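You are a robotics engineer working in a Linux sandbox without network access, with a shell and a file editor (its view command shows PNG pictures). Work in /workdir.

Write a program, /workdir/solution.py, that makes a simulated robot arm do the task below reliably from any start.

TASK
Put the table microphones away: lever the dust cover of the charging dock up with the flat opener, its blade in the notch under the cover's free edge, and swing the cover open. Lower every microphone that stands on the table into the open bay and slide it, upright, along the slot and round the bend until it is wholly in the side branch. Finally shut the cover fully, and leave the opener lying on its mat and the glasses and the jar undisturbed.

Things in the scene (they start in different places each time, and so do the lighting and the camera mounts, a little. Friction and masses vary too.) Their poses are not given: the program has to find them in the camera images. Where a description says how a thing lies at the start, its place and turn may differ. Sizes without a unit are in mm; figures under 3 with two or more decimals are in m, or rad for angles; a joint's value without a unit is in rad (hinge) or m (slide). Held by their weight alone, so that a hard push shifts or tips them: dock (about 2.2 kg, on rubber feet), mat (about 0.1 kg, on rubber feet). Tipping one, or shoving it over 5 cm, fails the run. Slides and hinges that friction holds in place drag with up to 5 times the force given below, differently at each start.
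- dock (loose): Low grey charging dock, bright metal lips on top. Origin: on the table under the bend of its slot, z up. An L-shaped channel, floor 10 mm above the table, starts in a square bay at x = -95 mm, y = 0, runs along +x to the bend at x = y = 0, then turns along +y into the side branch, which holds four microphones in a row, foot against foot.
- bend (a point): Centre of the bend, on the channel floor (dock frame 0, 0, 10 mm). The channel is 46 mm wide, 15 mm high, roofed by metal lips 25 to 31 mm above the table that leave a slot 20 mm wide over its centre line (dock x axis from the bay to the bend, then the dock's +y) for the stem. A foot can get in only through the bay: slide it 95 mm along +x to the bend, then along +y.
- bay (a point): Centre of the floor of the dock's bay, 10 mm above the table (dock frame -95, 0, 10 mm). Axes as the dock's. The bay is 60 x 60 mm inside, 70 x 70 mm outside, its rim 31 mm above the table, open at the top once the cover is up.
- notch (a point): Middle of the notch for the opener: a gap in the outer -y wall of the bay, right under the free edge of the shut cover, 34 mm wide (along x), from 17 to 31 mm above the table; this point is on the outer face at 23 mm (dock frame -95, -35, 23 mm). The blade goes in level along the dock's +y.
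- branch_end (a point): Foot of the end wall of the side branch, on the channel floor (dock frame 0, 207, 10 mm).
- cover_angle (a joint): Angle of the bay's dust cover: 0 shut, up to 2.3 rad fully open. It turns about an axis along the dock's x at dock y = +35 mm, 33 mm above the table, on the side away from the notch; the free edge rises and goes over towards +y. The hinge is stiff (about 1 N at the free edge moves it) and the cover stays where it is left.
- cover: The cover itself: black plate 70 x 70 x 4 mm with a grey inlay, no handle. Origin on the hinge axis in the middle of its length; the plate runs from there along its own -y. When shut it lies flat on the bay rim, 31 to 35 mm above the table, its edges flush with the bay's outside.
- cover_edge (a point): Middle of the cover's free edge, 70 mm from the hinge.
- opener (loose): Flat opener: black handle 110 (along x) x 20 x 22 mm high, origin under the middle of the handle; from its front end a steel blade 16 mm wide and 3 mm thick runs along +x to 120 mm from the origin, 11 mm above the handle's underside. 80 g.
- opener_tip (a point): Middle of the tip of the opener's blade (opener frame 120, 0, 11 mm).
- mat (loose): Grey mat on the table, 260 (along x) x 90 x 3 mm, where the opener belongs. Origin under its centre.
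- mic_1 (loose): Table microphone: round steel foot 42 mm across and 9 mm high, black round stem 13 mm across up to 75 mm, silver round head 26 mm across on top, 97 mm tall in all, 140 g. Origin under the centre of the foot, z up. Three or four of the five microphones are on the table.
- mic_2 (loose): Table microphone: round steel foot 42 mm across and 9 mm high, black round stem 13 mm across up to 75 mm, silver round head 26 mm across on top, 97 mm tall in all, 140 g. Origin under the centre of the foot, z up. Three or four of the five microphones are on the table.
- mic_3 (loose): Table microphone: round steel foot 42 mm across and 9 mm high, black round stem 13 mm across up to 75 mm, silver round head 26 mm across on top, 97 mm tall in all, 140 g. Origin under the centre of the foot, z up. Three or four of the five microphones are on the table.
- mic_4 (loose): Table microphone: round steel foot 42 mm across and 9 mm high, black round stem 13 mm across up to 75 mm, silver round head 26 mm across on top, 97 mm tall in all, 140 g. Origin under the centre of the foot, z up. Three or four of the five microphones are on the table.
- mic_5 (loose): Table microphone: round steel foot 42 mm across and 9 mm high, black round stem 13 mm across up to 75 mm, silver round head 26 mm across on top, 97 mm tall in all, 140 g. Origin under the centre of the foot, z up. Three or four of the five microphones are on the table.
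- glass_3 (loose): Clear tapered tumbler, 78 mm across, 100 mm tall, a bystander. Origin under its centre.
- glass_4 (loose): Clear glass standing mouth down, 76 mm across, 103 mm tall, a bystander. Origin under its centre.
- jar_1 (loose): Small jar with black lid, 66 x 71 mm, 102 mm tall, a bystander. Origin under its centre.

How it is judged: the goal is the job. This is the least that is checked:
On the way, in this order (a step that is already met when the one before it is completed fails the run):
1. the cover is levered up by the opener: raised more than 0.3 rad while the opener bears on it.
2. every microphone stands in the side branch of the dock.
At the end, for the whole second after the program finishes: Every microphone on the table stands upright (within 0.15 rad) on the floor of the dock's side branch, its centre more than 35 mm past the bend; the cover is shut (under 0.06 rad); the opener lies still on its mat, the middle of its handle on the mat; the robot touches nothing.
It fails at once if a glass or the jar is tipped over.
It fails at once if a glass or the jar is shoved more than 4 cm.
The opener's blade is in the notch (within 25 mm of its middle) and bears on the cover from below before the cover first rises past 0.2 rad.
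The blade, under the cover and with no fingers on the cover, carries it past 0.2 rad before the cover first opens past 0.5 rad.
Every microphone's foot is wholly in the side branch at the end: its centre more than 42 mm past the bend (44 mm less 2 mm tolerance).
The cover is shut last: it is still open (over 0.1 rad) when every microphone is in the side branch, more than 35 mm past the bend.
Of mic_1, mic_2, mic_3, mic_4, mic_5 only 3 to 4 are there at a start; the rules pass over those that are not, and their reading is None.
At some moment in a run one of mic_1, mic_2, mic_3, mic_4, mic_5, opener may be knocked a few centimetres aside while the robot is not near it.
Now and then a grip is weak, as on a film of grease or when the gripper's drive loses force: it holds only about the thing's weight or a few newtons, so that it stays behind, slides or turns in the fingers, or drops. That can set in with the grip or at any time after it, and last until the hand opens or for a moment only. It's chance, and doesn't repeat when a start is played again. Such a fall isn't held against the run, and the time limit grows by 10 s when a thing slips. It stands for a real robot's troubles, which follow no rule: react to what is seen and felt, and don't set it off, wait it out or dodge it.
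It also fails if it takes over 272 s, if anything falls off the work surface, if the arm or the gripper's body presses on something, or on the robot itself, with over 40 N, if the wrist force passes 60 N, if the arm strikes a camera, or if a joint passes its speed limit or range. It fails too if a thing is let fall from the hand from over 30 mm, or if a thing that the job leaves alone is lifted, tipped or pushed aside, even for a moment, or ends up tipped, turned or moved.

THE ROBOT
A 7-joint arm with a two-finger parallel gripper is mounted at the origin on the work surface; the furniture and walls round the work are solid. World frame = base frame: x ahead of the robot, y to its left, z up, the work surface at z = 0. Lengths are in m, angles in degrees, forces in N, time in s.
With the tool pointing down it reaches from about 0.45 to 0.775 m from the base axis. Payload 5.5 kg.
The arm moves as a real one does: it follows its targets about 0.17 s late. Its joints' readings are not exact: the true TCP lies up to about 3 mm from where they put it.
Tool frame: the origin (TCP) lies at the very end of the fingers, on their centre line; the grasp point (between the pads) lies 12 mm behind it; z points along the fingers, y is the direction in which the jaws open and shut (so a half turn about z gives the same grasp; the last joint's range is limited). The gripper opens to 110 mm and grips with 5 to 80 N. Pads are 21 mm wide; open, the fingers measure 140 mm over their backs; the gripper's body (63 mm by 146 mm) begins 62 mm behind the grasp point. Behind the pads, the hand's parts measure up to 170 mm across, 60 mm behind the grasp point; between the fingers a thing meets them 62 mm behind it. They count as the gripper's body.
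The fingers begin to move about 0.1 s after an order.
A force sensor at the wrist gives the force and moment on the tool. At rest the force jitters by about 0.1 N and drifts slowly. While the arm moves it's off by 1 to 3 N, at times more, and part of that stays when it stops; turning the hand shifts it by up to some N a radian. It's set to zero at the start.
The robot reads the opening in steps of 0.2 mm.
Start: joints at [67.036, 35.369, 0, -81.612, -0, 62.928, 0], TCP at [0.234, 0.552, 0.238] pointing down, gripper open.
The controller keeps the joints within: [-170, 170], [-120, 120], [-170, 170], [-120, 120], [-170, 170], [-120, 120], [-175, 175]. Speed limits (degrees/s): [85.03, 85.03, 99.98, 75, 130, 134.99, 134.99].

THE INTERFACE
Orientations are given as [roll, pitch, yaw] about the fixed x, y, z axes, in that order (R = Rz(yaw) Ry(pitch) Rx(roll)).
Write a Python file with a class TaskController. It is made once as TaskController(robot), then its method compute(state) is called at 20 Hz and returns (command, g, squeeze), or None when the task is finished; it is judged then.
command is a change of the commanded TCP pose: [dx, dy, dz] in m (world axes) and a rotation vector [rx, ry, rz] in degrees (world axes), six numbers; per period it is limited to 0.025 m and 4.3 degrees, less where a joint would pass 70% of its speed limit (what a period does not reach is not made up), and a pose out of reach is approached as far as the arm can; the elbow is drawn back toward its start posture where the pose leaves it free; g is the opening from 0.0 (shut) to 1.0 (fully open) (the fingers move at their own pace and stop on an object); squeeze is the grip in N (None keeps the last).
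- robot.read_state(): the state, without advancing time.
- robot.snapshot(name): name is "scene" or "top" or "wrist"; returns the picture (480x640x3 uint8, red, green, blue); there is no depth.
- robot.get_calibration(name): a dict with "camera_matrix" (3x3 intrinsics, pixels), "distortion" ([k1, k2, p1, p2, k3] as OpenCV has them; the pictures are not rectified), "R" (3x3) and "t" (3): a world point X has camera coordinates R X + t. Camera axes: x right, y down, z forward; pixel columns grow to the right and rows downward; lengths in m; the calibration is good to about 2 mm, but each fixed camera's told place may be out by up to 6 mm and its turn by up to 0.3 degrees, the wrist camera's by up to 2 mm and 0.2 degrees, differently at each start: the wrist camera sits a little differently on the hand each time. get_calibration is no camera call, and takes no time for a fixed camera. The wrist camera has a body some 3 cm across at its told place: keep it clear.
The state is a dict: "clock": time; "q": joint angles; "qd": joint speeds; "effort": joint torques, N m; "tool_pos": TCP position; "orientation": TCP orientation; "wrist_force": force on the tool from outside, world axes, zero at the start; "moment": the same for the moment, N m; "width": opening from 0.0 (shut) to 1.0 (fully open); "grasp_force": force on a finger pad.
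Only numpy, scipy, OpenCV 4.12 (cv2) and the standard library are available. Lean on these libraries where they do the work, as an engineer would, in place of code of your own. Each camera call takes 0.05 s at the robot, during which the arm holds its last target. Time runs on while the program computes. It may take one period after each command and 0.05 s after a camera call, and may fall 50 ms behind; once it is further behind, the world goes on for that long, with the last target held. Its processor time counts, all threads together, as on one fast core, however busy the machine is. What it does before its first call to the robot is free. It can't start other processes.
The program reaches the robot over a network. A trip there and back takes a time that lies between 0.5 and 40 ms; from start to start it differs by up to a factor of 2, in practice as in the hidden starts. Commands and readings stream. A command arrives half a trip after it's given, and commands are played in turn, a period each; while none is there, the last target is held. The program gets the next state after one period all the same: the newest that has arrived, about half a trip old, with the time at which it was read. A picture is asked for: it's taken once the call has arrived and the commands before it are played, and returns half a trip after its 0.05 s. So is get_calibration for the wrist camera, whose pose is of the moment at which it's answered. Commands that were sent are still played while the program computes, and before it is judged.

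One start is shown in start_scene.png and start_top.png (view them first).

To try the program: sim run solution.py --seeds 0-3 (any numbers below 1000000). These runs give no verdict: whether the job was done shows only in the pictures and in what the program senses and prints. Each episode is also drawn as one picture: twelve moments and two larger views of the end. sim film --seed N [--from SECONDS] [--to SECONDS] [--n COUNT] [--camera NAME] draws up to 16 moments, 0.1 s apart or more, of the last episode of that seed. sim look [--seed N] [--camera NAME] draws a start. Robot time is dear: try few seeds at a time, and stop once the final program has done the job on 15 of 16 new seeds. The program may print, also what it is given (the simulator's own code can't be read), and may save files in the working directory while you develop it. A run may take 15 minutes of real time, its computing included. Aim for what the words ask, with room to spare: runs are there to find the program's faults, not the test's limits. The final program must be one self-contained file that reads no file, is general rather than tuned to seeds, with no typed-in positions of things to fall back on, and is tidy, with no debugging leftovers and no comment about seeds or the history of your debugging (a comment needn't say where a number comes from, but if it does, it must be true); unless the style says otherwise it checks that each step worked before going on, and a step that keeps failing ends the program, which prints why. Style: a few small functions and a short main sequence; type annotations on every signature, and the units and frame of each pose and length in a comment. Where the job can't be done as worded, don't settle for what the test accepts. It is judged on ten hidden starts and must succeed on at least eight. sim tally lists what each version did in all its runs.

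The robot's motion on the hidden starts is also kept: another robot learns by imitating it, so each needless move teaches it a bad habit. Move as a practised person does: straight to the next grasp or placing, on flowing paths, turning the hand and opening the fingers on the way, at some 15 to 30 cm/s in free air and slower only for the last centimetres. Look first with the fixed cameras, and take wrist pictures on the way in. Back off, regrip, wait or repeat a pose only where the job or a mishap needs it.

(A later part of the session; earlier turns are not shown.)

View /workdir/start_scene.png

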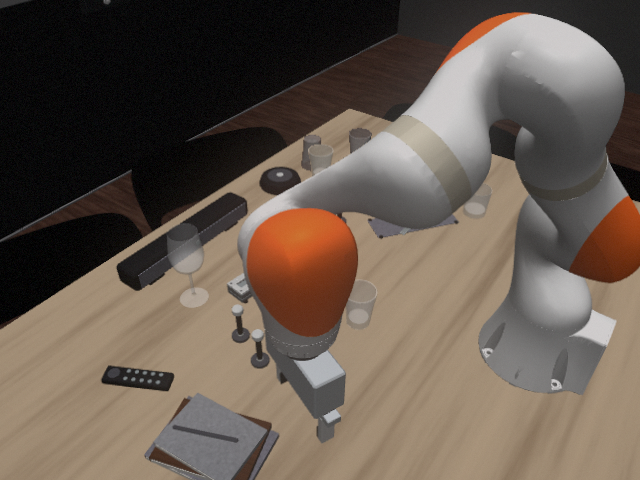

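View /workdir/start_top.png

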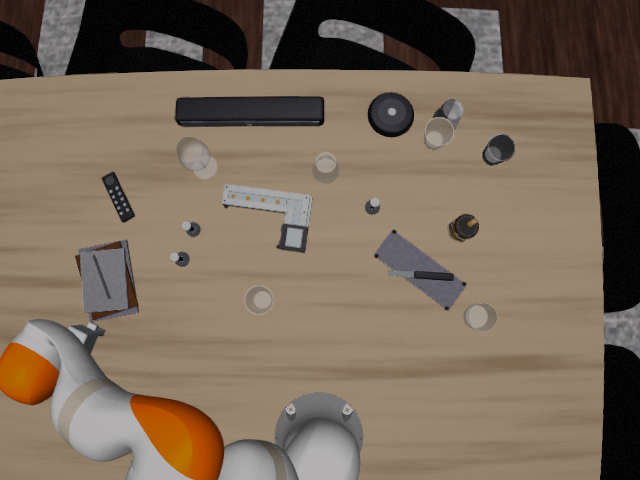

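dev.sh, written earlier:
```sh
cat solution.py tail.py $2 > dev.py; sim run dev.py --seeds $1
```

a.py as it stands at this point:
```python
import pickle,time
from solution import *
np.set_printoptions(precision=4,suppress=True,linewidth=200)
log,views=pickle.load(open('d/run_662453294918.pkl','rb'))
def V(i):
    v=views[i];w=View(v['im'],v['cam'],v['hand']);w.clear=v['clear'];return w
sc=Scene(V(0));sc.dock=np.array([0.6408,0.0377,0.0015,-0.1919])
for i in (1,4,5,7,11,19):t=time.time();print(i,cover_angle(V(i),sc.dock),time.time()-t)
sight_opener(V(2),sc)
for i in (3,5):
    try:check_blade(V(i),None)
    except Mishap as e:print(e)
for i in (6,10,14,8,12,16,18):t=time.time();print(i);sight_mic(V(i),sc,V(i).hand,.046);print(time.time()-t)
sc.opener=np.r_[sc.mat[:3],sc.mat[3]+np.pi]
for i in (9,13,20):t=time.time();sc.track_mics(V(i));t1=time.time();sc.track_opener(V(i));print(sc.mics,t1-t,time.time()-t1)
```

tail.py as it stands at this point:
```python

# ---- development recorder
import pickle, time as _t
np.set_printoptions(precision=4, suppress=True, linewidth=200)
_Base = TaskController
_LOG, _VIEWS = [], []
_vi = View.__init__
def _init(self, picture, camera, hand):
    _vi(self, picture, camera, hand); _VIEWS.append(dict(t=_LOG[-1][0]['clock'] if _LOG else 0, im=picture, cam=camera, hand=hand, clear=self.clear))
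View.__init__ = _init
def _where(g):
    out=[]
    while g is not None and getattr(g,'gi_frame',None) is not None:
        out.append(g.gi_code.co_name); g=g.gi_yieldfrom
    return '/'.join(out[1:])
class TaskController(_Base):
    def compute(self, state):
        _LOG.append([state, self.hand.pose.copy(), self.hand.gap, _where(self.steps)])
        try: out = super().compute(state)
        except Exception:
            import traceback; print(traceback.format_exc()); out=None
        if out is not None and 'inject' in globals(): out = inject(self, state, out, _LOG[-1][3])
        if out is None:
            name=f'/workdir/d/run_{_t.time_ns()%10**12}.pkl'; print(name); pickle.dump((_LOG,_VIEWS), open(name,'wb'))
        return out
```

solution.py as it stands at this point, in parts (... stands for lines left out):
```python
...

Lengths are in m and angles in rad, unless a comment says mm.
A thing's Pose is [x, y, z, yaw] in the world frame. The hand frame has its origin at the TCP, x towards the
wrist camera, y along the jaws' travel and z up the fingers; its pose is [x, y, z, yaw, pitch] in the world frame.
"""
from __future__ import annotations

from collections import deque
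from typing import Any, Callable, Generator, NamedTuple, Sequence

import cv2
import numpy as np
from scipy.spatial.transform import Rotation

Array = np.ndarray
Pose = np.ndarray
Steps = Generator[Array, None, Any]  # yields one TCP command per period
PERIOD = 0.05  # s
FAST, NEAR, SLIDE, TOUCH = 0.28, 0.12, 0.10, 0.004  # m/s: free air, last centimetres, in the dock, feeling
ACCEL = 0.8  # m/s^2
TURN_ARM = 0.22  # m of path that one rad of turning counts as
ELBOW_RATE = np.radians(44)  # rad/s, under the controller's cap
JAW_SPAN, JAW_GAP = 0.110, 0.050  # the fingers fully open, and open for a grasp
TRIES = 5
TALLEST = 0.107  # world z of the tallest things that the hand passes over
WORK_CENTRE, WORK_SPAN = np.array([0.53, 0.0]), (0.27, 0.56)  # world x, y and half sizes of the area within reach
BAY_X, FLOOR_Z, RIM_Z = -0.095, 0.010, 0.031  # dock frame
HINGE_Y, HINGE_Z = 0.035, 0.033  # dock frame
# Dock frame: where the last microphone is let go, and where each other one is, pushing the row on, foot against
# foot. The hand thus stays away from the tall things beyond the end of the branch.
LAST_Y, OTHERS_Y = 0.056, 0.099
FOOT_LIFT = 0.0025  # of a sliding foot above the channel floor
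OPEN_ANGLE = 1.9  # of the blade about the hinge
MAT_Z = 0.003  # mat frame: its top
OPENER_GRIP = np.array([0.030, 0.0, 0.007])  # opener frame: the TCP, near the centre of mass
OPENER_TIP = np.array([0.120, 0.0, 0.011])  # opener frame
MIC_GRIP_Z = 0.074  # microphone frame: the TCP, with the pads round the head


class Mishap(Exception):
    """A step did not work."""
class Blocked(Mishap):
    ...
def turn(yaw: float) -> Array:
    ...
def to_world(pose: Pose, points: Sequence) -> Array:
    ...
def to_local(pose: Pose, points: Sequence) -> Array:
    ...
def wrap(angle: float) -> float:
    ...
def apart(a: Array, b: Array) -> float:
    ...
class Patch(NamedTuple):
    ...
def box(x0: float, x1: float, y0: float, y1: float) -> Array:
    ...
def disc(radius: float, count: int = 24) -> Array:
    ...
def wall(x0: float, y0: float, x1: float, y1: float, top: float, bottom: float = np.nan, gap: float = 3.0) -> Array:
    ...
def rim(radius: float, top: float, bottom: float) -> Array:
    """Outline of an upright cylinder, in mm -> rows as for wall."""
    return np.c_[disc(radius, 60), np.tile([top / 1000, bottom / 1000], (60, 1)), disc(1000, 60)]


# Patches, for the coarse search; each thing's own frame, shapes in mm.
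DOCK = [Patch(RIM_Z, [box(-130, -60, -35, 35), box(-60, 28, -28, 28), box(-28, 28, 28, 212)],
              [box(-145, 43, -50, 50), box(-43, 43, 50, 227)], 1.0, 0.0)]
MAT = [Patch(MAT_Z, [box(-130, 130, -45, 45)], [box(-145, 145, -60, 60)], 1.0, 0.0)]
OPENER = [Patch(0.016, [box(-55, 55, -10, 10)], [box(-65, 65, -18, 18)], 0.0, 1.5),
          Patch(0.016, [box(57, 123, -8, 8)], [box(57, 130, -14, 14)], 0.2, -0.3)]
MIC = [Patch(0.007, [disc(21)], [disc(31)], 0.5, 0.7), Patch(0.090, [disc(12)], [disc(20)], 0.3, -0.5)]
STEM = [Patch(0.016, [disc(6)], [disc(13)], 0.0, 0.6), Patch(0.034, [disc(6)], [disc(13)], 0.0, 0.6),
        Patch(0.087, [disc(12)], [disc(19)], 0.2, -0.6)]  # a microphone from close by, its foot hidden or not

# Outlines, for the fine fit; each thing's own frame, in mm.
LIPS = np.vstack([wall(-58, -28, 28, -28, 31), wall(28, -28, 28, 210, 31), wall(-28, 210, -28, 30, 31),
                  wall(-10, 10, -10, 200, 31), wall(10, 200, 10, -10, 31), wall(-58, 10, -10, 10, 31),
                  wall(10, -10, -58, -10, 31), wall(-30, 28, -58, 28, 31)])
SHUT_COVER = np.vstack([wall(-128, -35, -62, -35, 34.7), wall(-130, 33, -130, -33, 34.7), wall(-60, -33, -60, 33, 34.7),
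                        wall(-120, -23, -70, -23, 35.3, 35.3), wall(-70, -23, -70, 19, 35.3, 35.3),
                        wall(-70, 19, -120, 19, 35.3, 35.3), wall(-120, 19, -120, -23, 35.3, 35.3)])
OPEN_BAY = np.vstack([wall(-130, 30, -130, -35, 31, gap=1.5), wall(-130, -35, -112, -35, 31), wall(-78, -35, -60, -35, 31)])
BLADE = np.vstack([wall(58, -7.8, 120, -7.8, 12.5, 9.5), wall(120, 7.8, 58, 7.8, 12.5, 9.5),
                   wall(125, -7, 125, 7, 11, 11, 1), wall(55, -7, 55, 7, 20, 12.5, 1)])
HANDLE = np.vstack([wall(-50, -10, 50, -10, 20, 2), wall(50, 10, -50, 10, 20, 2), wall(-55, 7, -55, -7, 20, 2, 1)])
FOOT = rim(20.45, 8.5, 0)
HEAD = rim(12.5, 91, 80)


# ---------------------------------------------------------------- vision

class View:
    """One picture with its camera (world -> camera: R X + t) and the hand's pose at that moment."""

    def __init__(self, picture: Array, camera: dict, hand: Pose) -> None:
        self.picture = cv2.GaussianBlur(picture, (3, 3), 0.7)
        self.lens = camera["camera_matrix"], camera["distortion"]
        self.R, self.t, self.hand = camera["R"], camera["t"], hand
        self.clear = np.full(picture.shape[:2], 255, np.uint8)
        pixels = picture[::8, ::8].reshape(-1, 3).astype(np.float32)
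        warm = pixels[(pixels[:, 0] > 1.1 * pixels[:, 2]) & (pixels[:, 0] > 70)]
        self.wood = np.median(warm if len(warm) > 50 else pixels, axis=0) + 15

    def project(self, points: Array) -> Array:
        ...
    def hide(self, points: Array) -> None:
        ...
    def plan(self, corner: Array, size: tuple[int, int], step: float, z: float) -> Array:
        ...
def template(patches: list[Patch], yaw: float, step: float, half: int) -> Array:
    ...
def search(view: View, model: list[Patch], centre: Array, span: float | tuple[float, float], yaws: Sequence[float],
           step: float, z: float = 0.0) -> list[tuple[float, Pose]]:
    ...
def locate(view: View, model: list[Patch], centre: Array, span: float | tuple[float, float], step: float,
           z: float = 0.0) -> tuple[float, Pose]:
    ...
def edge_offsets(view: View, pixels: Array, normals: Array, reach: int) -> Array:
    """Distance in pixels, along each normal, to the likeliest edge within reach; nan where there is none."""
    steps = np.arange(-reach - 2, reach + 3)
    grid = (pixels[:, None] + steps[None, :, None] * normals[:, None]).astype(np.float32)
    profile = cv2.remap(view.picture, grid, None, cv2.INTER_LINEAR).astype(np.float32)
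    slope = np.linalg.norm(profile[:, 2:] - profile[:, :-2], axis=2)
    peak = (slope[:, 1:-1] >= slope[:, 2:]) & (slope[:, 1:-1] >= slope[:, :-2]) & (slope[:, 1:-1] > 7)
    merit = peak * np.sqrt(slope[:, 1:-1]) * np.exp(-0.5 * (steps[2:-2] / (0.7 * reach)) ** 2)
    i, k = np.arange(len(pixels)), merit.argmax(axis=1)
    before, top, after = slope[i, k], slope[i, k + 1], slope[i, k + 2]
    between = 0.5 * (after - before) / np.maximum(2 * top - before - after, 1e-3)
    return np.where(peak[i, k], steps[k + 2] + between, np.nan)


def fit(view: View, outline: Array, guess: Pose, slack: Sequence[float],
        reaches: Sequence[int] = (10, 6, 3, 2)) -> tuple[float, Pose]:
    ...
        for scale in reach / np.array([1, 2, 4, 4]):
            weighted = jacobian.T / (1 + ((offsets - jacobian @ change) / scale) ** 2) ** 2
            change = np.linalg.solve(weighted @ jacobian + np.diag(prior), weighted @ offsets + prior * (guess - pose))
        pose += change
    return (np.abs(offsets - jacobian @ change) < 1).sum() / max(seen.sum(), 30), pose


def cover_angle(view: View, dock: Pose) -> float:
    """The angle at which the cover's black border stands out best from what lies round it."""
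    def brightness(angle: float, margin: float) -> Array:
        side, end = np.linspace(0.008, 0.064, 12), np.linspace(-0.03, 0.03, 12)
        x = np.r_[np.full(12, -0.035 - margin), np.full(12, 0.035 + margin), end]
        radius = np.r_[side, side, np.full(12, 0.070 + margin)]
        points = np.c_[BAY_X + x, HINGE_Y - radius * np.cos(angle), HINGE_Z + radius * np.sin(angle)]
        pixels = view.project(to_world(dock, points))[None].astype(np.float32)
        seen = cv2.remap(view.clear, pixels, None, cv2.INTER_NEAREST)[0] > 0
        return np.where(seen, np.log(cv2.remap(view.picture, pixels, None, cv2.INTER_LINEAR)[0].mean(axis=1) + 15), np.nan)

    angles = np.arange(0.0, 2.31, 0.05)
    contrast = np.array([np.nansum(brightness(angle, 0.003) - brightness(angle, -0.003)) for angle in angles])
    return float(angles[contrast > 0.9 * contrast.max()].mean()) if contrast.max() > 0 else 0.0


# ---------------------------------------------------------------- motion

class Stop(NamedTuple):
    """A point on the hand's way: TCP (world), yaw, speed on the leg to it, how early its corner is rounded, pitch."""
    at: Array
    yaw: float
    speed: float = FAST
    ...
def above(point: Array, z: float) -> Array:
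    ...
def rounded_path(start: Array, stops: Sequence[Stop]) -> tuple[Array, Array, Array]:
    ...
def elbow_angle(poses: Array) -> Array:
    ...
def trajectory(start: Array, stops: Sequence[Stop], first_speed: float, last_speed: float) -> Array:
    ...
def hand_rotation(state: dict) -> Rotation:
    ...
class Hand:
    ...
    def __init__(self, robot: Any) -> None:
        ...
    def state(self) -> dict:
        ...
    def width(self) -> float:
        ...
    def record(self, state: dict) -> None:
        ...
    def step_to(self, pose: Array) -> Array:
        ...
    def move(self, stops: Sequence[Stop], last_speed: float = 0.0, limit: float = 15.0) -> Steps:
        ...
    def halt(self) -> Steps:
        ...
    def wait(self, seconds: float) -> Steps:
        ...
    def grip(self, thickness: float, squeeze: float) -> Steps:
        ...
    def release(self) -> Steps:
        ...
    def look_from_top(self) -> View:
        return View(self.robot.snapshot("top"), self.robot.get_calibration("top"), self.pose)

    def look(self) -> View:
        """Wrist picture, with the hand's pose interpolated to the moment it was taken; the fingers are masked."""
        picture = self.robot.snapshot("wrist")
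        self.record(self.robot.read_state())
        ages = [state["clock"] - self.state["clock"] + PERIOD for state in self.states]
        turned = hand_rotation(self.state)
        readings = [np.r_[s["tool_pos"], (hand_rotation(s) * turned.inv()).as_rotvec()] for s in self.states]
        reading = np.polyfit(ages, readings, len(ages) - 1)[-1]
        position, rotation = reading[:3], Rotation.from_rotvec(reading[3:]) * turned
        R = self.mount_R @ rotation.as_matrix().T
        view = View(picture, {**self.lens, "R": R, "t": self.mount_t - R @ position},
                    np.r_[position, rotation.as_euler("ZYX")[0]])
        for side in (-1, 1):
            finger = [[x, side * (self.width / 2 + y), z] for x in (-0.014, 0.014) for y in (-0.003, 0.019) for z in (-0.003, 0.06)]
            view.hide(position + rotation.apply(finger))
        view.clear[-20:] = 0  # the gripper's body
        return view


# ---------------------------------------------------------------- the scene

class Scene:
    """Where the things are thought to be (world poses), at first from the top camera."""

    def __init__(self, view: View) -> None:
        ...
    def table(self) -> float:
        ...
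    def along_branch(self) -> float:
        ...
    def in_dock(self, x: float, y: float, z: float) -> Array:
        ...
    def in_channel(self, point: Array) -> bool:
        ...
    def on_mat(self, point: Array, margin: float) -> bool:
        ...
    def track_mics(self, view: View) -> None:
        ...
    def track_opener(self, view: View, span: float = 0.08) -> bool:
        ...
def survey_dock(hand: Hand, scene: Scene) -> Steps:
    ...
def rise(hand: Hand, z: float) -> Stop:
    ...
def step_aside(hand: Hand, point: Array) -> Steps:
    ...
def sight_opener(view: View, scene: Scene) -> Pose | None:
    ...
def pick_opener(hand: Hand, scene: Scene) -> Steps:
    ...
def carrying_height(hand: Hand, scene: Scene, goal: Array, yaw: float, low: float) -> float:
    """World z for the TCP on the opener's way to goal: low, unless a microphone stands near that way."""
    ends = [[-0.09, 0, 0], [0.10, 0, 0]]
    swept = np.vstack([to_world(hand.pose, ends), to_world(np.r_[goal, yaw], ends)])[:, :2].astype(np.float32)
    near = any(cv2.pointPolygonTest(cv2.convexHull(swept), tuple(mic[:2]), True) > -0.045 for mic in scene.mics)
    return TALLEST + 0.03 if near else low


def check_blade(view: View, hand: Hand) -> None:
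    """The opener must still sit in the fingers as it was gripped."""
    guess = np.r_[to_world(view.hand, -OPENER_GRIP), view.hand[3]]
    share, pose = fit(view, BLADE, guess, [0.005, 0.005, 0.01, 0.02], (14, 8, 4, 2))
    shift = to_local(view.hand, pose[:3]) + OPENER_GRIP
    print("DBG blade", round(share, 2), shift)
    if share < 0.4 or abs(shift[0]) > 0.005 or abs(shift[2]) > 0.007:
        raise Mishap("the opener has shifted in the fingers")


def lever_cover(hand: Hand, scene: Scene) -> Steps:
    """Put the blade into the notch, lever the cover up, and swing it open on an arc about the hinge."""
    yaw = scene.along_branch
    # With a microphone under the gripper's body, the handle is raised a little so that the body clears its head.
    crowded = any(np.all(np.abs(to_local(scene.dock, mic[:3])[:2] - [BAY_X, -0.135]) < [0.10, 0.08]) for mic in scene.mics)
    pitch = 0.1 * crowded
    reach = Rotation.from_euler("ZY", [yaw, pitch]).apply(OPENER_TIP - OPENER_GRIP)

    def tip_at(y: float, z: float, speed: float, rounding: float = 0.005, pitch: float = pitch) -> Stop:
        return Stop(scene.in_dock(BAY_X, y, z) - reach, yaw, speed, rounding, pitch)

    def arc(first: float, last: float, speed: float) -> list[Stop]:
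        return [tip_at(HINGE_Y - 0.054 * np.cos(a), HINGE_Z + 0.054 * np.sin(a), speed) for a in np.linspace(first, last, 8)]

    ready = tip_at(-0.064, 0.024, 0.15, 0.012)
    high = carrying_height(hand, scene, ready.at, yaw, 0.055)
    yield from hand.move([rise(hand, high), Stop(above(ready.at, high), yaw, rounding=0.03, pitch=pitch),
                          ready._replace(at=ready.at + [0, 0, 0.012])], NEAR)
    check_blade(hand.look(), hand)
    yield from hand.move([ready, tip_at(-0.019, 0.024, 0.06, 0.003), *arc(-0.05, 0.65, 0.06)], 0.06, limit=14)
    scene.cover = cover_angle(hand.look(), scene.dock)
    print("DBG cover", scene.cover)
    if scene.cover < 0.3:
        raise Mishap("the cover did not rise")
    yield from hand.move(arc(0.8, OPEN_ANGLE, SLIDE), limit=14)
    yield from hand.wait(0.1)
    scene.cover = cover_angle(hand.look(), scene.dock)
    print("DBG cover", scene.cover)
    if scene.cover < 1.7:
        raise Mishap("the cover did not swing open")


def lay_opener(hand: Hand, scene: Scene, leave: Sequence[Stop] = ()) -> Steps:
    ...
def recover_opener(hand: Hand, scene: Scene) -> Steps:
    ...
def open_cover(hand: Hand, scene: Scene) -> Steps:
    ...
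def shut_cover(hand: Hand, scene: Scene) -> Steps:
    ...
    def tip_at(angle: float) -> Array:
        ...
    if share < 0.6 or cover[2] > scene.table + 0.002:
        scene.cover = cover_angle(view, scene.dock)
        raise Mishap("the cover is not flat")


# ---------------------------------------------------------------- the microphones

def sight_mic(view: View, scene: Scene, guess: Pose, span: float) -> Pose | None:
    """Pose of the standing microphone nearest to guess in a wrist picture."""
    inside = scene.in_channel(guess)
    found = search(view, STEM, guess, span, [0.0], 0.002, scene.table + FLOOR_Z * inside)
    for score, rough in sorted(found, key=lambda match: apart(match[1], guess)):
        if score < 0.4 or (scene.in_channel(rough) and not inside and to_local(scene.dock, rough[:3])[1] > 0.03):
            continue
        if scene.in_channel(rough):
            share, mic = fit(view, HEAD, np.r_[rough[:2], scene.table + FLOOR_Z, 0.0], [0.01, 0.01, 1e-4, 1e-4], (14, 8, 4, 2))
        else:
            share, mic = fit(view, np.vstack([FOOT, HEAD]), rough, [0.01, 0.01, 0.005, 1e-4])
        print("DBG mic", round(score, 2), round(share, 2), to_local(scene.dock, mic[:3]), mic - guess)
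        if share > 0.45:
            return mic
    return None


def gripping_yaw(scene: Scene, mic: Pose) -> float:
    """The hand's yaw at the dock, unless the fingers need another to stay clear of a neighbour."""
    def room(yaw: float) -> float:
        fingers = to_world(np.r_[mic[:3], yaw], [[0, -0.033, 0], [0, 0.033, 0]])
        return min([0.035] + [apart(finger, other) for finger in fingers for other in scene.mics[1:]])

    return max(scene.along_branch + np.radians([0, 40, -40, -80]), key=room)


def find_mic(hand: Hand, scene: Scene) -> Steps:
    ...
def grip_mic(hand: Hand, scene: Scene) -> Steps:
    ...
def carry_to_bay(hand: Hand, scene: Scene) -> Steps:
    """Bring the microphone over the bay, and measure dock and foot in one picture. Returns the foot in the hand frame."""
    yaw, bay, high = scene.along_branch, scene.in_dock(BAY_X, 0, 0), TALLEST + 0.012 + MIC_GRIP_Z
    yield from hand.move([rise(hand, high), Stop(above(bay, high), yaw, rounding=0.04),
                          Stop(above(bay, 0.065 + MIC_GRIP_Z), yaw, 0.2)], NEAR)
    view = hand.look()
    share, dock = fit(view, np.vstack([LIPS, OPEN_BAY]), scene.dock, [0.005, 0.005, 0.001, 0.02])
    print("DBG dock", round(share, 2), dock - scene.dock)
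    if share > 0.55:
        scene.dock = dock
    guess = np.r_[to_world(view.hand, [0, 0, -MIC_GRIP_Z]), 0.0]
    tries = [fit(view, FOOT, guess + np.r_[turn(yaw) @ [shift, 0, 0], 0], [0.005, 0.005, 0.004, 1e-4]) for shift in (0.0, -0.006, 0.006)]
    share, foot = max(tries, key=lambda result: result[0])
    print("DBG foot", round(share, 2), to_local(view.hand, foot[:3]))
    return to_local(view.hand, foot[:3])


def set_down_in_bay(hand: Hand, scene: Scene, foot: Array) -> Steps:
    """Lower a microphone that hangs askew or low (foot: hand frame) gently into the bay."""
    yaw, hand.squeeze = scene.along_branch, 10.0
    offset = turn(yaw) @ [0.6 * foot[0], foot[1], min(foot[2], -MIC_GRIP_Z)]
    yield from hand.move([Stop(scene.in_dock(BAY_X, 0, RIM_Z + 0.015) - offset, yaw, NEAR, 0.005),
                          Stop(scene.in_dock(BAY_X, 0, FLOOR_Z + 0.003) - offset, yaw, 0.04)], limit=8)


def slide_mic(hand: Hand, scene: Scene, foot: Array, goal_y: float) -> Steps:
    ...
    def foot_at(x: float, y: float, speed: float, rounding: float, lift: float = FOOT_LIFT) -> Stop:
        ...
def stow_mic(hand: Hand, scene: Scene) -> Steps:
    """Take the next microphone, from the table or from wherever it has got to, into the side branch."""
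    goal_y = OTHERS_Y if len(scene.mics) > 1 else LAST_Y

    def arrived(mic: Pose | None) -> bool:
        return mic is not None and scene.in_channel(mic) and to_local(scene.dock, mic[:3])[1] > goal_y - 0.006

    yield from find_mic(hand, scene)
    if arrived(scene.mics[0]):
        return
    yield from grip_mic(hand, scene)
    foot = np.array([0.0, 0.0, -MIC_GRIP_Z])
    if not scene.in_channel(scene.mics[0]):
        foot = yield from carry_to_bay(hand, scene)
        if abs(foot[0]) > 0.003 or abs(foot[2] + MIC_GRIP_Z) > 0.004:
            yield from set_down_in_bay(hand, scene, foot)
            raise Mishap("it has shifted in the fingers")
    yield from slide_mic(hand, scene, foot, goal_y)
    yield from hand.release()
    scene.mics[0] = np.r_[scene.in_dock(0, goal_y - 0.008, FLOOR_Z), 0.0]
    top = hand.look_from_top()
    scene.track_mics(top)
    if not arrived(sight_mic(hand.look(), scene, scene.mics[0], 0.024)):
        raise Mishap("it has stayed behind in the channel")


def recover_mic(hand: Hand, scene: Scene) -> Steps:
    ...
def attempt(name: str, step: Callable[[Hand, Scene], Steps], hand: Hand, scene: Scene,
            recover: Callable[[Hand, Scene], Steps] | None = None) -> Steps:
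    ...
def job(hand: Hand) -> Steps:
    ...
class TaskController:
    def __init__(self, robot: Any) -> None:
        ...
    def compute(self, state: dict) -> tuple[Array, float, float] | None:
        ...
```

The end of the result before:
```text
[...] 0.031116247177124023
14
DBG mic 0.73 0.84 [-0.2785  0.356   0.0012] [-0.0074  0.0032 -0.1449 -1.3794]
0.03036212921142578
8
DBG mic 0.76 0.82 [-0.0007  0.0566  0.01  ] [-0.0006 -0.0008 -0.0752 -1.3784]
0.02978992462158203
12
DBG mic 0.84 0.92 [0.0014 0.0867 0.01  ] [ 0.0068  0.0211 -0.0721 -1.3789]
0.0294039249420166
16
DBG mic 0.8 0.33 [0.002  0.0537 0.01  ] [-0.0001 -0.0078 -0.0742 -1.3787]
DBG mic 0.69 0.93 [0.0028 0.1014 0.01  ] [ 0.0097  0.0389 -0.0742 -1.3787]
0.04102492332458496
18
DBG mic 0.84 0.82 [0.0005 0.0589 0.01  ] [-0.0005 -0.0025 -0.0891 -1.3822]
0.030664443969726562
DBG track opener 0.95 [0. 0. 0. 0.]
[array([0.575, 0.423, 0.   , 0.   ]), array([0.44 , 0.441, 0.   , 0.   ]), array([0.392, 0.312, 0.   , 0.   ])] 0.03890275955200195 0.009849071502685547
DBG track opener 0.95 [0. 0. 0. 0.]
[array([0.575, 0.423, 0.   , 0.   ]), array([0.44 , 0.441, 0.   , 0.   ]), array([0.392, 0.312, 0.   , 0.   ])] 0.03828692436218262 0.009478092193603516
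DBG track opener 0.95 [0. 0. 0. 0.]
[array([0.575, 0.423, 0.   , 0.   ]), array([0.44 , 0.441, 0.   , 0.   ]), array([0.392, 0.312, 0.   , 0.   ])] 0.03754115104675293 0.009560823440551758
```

```bash
cd /workdir; cat > edlib.py <<'E'
s=open('solution.py').read()
def rep(a,b):
    global s
    assert s.count(a)==1,(s.count(a),a)
    s=s.replace(a,b)
def between(a,b,new):
    global s
    i=s.index(a);j=s.index(b,i);s=s[:i]+new+s[j:]
def save(): open('solution.py','w').write(s)
E
cat > ed.py <<'E'
from edlib import *
rep('from collections import deque\n','from collections import deque\nfrom copy import copy\n')
rep('''with its camera (world -> camera: R X + t) and the hand's pose at that moment."""''','''with its camera (world -> camera: R X + t)."""''')
rep('camera: dict, hand: Pose) -> None','camera: dict) -> None')
rep('self.R, self.t, self.hand = camera["R"], camera["t"], hand','self.R, self.t = camera["R"], camera["t"]')
rep('self.robot.get_calibration("top"), self.pose)','self.robot.get_calibration("top"))')
rep('''self.mount_t - R @ position},
                    np.r_[position, rotation.as_euler("ZYX")[0]])''','self.mount_t - R @ position})')
rep('''body
        return view
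''','''body
        return view

    def own_view(self, view: View) -> View:
        """The same wrist picture, with the hand frame in place of the world frame."""
        view = copy(view)
        view.R, view.t = self.mount_R, self.mount_t
        return view
''')
rep('cv2.remap(view.picture, grid, None, cv2.INTER_LINEAR)','cv2.remap(view.picture, grid, None, cv2.INTER_LINEAR, borderMode=cv2.BORDER_REPLICATE)')
rep('np.array([0.030, 0.0, 0.007])','np.array([0.035, 0.0, 0.007])')
between('def cover_angle','# ---------------------------------------------------------------- motion','''def cover_angle(view: View, dock: Pose) -> float:
    """The angle at which the cover's black border stands out best from what lies round it."""
    angles = np.arange(0.0, 2.31, 0.05)[:, None]
    side, end = np.linspace(0.008, 0.064, 12), np.linspace(-0.03, 0.03, 12)

    def brightness(margin: float) -> Array:
        x = np.r_[np.full(12, -0.035 - margin), np.full(12, 0.035 + margin), end]
        radius = np.r_[side, side, np.full(12, 0.070 + margin)]
        points = np.broadcast_arrays(BAY_X + x, HINGE_Y - radius * np.cos(angles), HINGE_Z + radius * np.sin(angles))
        pixels = view.project(to_world(dock, np.dstack(points).reshape(-1, 3))).reshape(len(angles), -1, 2).astype(np.float32)
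        seen = cv2.remap(view.clear, pixels, None, cv2.INTER_NEAREST) > 0
        return np.where(seen, np.log(cv2.remap(view.picture, pixels, None, cv2.INTER_LINEAR).mean(axis=2) + 15), np.nan)

    contrast = np.nansum(brightness(0.003) - brightness(-0.003), axis=1)
    return float(angles[contrast >= contrast.max() - 0.1 * abs(contrast.max())].mean())


''')
between('def check_blade','    print("DBG blade"','''def check_blade(hand: Hand) -> None:
    """The opener must still sit in the fingers as it was gripped."""
    share, pose = fit(hand.own_view(hand.look()), BLADE, np.r_[-OPENER_GRIP, 0.0], [0.005, 0.005, 0.01, 0.02], (14, 8, 4, 2))
    shift = pose[:3] + OPENER_GRIP
''')
rep('check_blade(hand.look(), hand)','check_blade(hand)')
between('    guess = np.r_[to_world(view.hand, [0, 0, -MIC','def set_down_in_bay','''    guesses = [np.array([x, 0.0, -MIC_GRIP_Z, 0.0]) for x in (0.0, -0.007, 0.007)]
    fits = [fit(hand.own_view(view), FOOT, guess, [0.005, 0.005, 0.004, 1e-4]) for guess in guesses]
    share, foot = max(fits, key=lambda result: result[0])
    print("DBG foot", round(share, 2), foot[:3])
    return foot[:3]


''')
between('def sight_mic','def gripping_yaw','''def sight_mic(view: View, scene: Scene, guess: Pose, span: float) -> Pose | None:
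    """Pose of the microphone in hand's turn in a wrist picture: the hindmost in the channel, or the nearest to guess."""
    entered = scene.in_channel(guess)
    found = search(view, STEM, guess, span, [0.0], 0.002, scene.table + FLOOR_Z * entered)
    inside = [pose for score, pose in found if score > 0.45 and scene.in_channel(pose)]
    rough = min(inside, key=lambda pose: to_local(scene.dock, pose[:3])[1], default=None)
    if rough is not None and (entered or to_local(scene.dock, rough[:3])[1] < 0.03):
        share, mic = fit(view, HEAD, np.r_[rough[:2], scene.table + FLOOR_Z, 0.0], [0.004, 0.004, 1e-4, 1e-4], (14, 8, 4, 2))
        print("DBG mic in", [round(s, 2) for s, _ in found], round(share, 2), to_local(scene.dock, rough[:3]), to_local(scene.dock, mic[:3]))
        return mic
    outside = [pose for score, pose in found if score > 0.3 and not scene.in_channel(pose)]
    for rough in sorted(outside, key=lambda pose: apart(pose, guess)):
        share, mic = fit(view, np.vstack([FOOT, HEAD]), rough, [0.01, 0.01, 0.005, 1e-4])
        print("DBG mic", [round(s, 2) for s, _ in found], round(share, 2), mic - guess)
        if share > 0.5:
            return mic
    return None


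''')
rep("goal_y - 0.008, FLOOR_Z), 0.0]","goal_y - 0.015, FLOOR_Z), 0.0]")
rep("scene.mics[0], 0.024))","scene.mics[0], 0.03))")
save()
E
python3 ed.py; sed -i 's/def _init(self, picture, camera, hand)/def _init(self, picture, camera)/; s/_vi(self, picture, camera, hand)/_vi(self, picture, camera)/; s/hand=hand, //' tail.py
cat > a.py <<'E'
import pickle,time
from solution import *
np.set_printoptions(precision=4,suppress=True,linewidth=200)
log,views=pickle.load(open('d/run_662453294918.pkl','rb'))
def V(i):
    v=views[i];w=View(v['im'],v['cam']);w.clear=v['clear'];w.hand=v['hand'];return w
dock=np.array([0.6408,0.0377,0.0015,-0.1919])
for i in (1,4,5,7,11,19):t=time.time();print(i,cover_angle(V(i),dock),time.time()-t)
for i in (3,5):
    v=V(i);g=np.r_[to_world(v.hand,[-.03,0,-.007]),v.hand[3]];s,p=fit(v,BLADE,g,[0.005, 0.005, 0.01, 0.02], (14, 8, 4, 2));print(s,to_local(g,p[:3]))
E
python3 a.py; time sh dev.sh 1-3
```

```text
1 0.05000000000000001 0.005219697952270508
4 0.32500000000000007 0.004124641418457031
5 1.9250000000000003 0.00366973876953125
7 2.15 0.003428220748901367
11 2.15 0.00384521484375
19 0.0 0.0037784576416015625
0.8529411764705882 [ 0.0004 -0.0015  0.0019]
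0.7941176470588235 [-0.0029 -0.002  -0.0059]
seed 1: ran (43.42 s, 0.88 s of it while the program computed)
  peaks (forces smoothed over 0.04 s; joint_speed as a share of its limit): {'wrist_N': 14.13, 'joint_speed': 0.54}
  printed:
    DBG scene 0.8536087274551392 0.9023699760437012 1.0097324848175049 [0.99, 0.96, 0.94, 0.59]
    DBG dock 0.9845559845559846 [0.6525 0.0862 0.0009 0.1805] [ 0.0055 -0.0068  0.0009  0.006 ]
    DBG opener 1.13 0.93 [ 0.4421 -0.2895  0.0039  1.7409] [ 0.0017 -0.0037  0.003  -0.0045]
    DBG blade 1.0 [0.0005 0.0004 0.001 ]
    DBG cover 0.525
    DBG cover 1.9000000000000001
    DBG mic [0.62] 0.88 [-0.0008  0.0003  0.0003 -0.    ]
    DBG dock 0.97 [ 0.0001 -0.0002  0.0019 -0.    ]
    DBG foot 0.75 [ 0.0002 -0.0002 -0.0744]
    DBG mic in [0.65] 0.62 [0.0002 0.0962 0.01  ] [-0.0003  0.0989  0.01  ]
    DBG mic [0.62] 0.81 [-0.0019 -0.0007  0.0009  0.    ]
    DBG dock 0.91 [-0.0002  0.0007  0.0001  0.0005]
    DBG foot 0.84 [-0.0003 -0.0003 -0.0755]
    DBG mic in [0.68] 0.28 [0.0014 0.0919 0.01  ] [-0.0003  0.0918  0.01  ]
    Stowing a microphone, at 29.0 s: it has stayed behind in the channel.
    DBG mic in [0.62, 0.29, 0.08] 0.7 [0.0002 0.0962 0.01  ] [-0.0001  0.0979  0.01  ]
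    DBG mic [0.61] 0.81 [-0.0012  0.0017  0.0013  0.    ]
    DBG dock 0.92 [ 0.0001 -0.0003 -0.0013  0.0002]
    DBG foot 0.82 [-0.0006 -0.0003 -0.0757]
    DBG mic in [0.73] 0.72 [-0.0002  0.0512  0.01  ] [-0.0001  0.0554  0.01  ]
    DBG pressed 0.03459612448752203
    DBG shut 0.9285714285714286 [ 0.0001  0.0004 -0.001  -0.0006] 0.05000000000000001
    DBG track opener 0.93 [ 0.     0.003 -0.003  0.   ]
    Done.
    /workdir/d/run_116477784131.pkl
seed 2: ran (51.57 s, 0.82 s of it while the program computed)
  peaks (forces smoothed over 0.04 s; joint_speed as a share of its limit): {'wrist_N': 20.55, 'joint_speed': 0.58}
  printed:
    DBG scene 0.8464629650115967 0.9146163463592529 0.9992345571517944 [1.06, 1.05, 1.0, 1.0]
    DBG dock 0.937007874015748 [ 0.5434 -0.0119 -0.0001 -0.1636] [-0.0026 -0.0049 -0.0001  0.011 ]
    DBG opener 1.1 0.95 [ 0.4575 -0.2756  0.0026  1.362 ] [0.0001 0.0023 0.0027 0.0006]
    DBG blade 0.76 [ 0.0006 -0.0013  0.0014]
    DBG cover 0.45
    DBG cover 1.875
    DBG mic [0.63] 0.82 [-0.0002  0.0017  0.0011  0.    ]
    DBG dock 0.97 [-0.0005  0.0015  0.0004  0.0005]
    DBG foot 0.86 [ 0.0003 -0.0004 -0.0744]
    DBG mic in [0.69] 0.75 [0.     0.0962 0.01  ] [-0.0007  0.0977  0.01  ]
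    DBG mic [0.67] 0.82 [-0.0018  0.0025  0.0005  0.    ]
    DBG dock 0.9 [-0.     -0.0003 -0.0001  0.0001]
    DBG foot 0.78 [-0.0004 -0.0002 -0.0745]
    DBG mic in [0.71] 0.33 [0.0007 0.0922 0.01  ] [-0.0004  0.0915  0.01  ]
    Stowing a microphone, at 28.0 s: it has stayed behind in the channel.
    DBG mic in [0.71, 0.34] 0.83 [0.     0.0962 0.01  ] [-0.0006  0.0969  0.01  ]
    DBG mic [0.65] 0.82 [-0.0018  0.0007  0.0009  0.    ]
    DBG dock 0.91 [-0.     -0.0001  0.     -0.0001]
    DBG foot 0.76 [-0.0008 -0.0004 -0.0742]
    DBG mic in [0.71] 0.25 [0.001  0.0902 0.01  ] [-0.0009  0.0901  0.01  ]
    Stowing a microphone, at 37.2 s: it has stayed behind in the channel.
    DBG mic in [0.7, 0.34] 0.87 [0.0004 0.0942 0.01  ] [-0.0003  0.0956  0.01  ]
    DBG mic [0.68] 0.81 [-0.0014  0.0008  0.0018  0.    ]
    DBG dock 0.91 [ 0.  0. -0. -0.]
    DBG foot 0.79 [-0.0001 -0.0001 -0.0759]
    DBG mic in [0.71] 0.28 [0.0007 0.0492 0.01  ] [0.0004 0.0524 0.01  ]
    DBG pressed 0.03562639725388676
    DBG shut 0.9285714285714286 [ 0.0001  0.0005  0.     -0.0006] 0.05000000000000001
    DBG track opener 0.93 [ 0.    -0.003 -0.003  0.   ]
    Done.
    /workdir/d/run_148440693244.pkl
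seed 3: ran (52.85 s, 1.23 s of it while the program computed)
  peaks (forces smoothed over 0.04 s; joint_speed as a share of its limit): {'wrist_N': 18.41, 'joint_speed': 0.58}
  printed:
    DBG scene 0.8688949942588806 0.9191046953201294 1.0092589855194092 [1.01, 0.97, 0.93, 0.67]
    DBG dock 0.9629629629629629 [0.5969 0.0334 0.0007 0.0356] [0.0039 0.0064 0.0007 0.0007]
    DBG opener 1.23 0.91 [ 0.3996 -0.2487  0.0036  1.5341] [-0.0013  0.0009  0.0029 -0.0018]
    DBG blade 0.84 [ 0.0008 -0.001   0.0013]
    DBG cover 0.525
    DBG cover 1.9000000000000001
    DBG mic [0.6, 0.05] 0.86 [-0.0028 -0.0003  0.0001  0.    ]
    DBG dock 0.97 [-0.0013  0.0021  0.0009 -0.0012]
    DBG foot 0.82 [-0.      0.0001 -0.0732]
    DBG mic in [0.63] 0.8 [0.0003 0.094  0.01  ] [-0.0005  0.0982  0.01  ]
    DBG mic [0.57] 0.82 [-0.0034  0.001   0.0004  0.    ]
    DBG dock 0.91 [ 0.     -0.0002 -0.0012  0.0002]
    DBG foot 0.84 [-0.0008 -0.0006 -0.0746]
    DBG mic in [0.68] 0.33 [0.0022 0.0899 0.01  ] [0.0006 0.0912 0.01  ]
    Stowing a microphone, at 27.5 s: it has stayed behind in the channel.
    DBG mic in [0.61, 0.3, 0.07] 0.77 [0.0004 0.096  0.01  ] [-0.0001  0.0968  0.01  ]
    DBG mic [0.61] 0.82 [-0.0017  0.0008  0.0017 -0.    ]
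    DBG dock 0.91 [ 0.     -0.0002 -0.0002 -0.0003]
    DBG foot 0.85 [-0.0008 -0.0001 -0.0754]
    DBG mic in [0.7] 0.3 [0.0003 0.049  0.01  ] [0.0007 0.049  0.01  ]
    Stowing a microphone, at 36.2 s: it has stayed behind in the channel.
    DBG mic in [0.62] 0.73 [0.0004 0.053  0.01  ] [0.     0.0545 0.01  ]
    DBG pressed 0.035798778650350825
    DBG shut 0.9285714285714286 [ 0.0003  0.0009  0.0007 -0.0011] 0.05000000000000001
    DBG track opener 0.99 [-0.0311  0.0764 -0.003  -3.0718]
    DBG opener 1.37 0.55 [ 0.3778 -0.1421  0.0019 -2.1312] [-0.0021  0.0011  0.0012 -0.0019]
    DBG opener 1.46 0.8 [ 0.3789 -0.139  -0.0031  1.0106] [-0.0009  0.0042 -0.0038  3.1399]
    Done.
    /workdir/d/run_141608696887.pkl
seed 1 drawn, picture: /workdir/pics/film_21_1.png
seed 2 drawn, picture: /workdir/pics/film_21_2.png
seed 3 drawn, picture: /workdir/pics/film_21_3.png
3 run

real	2m13.429s
user	0m0.058s
sys	0m0.000s
```

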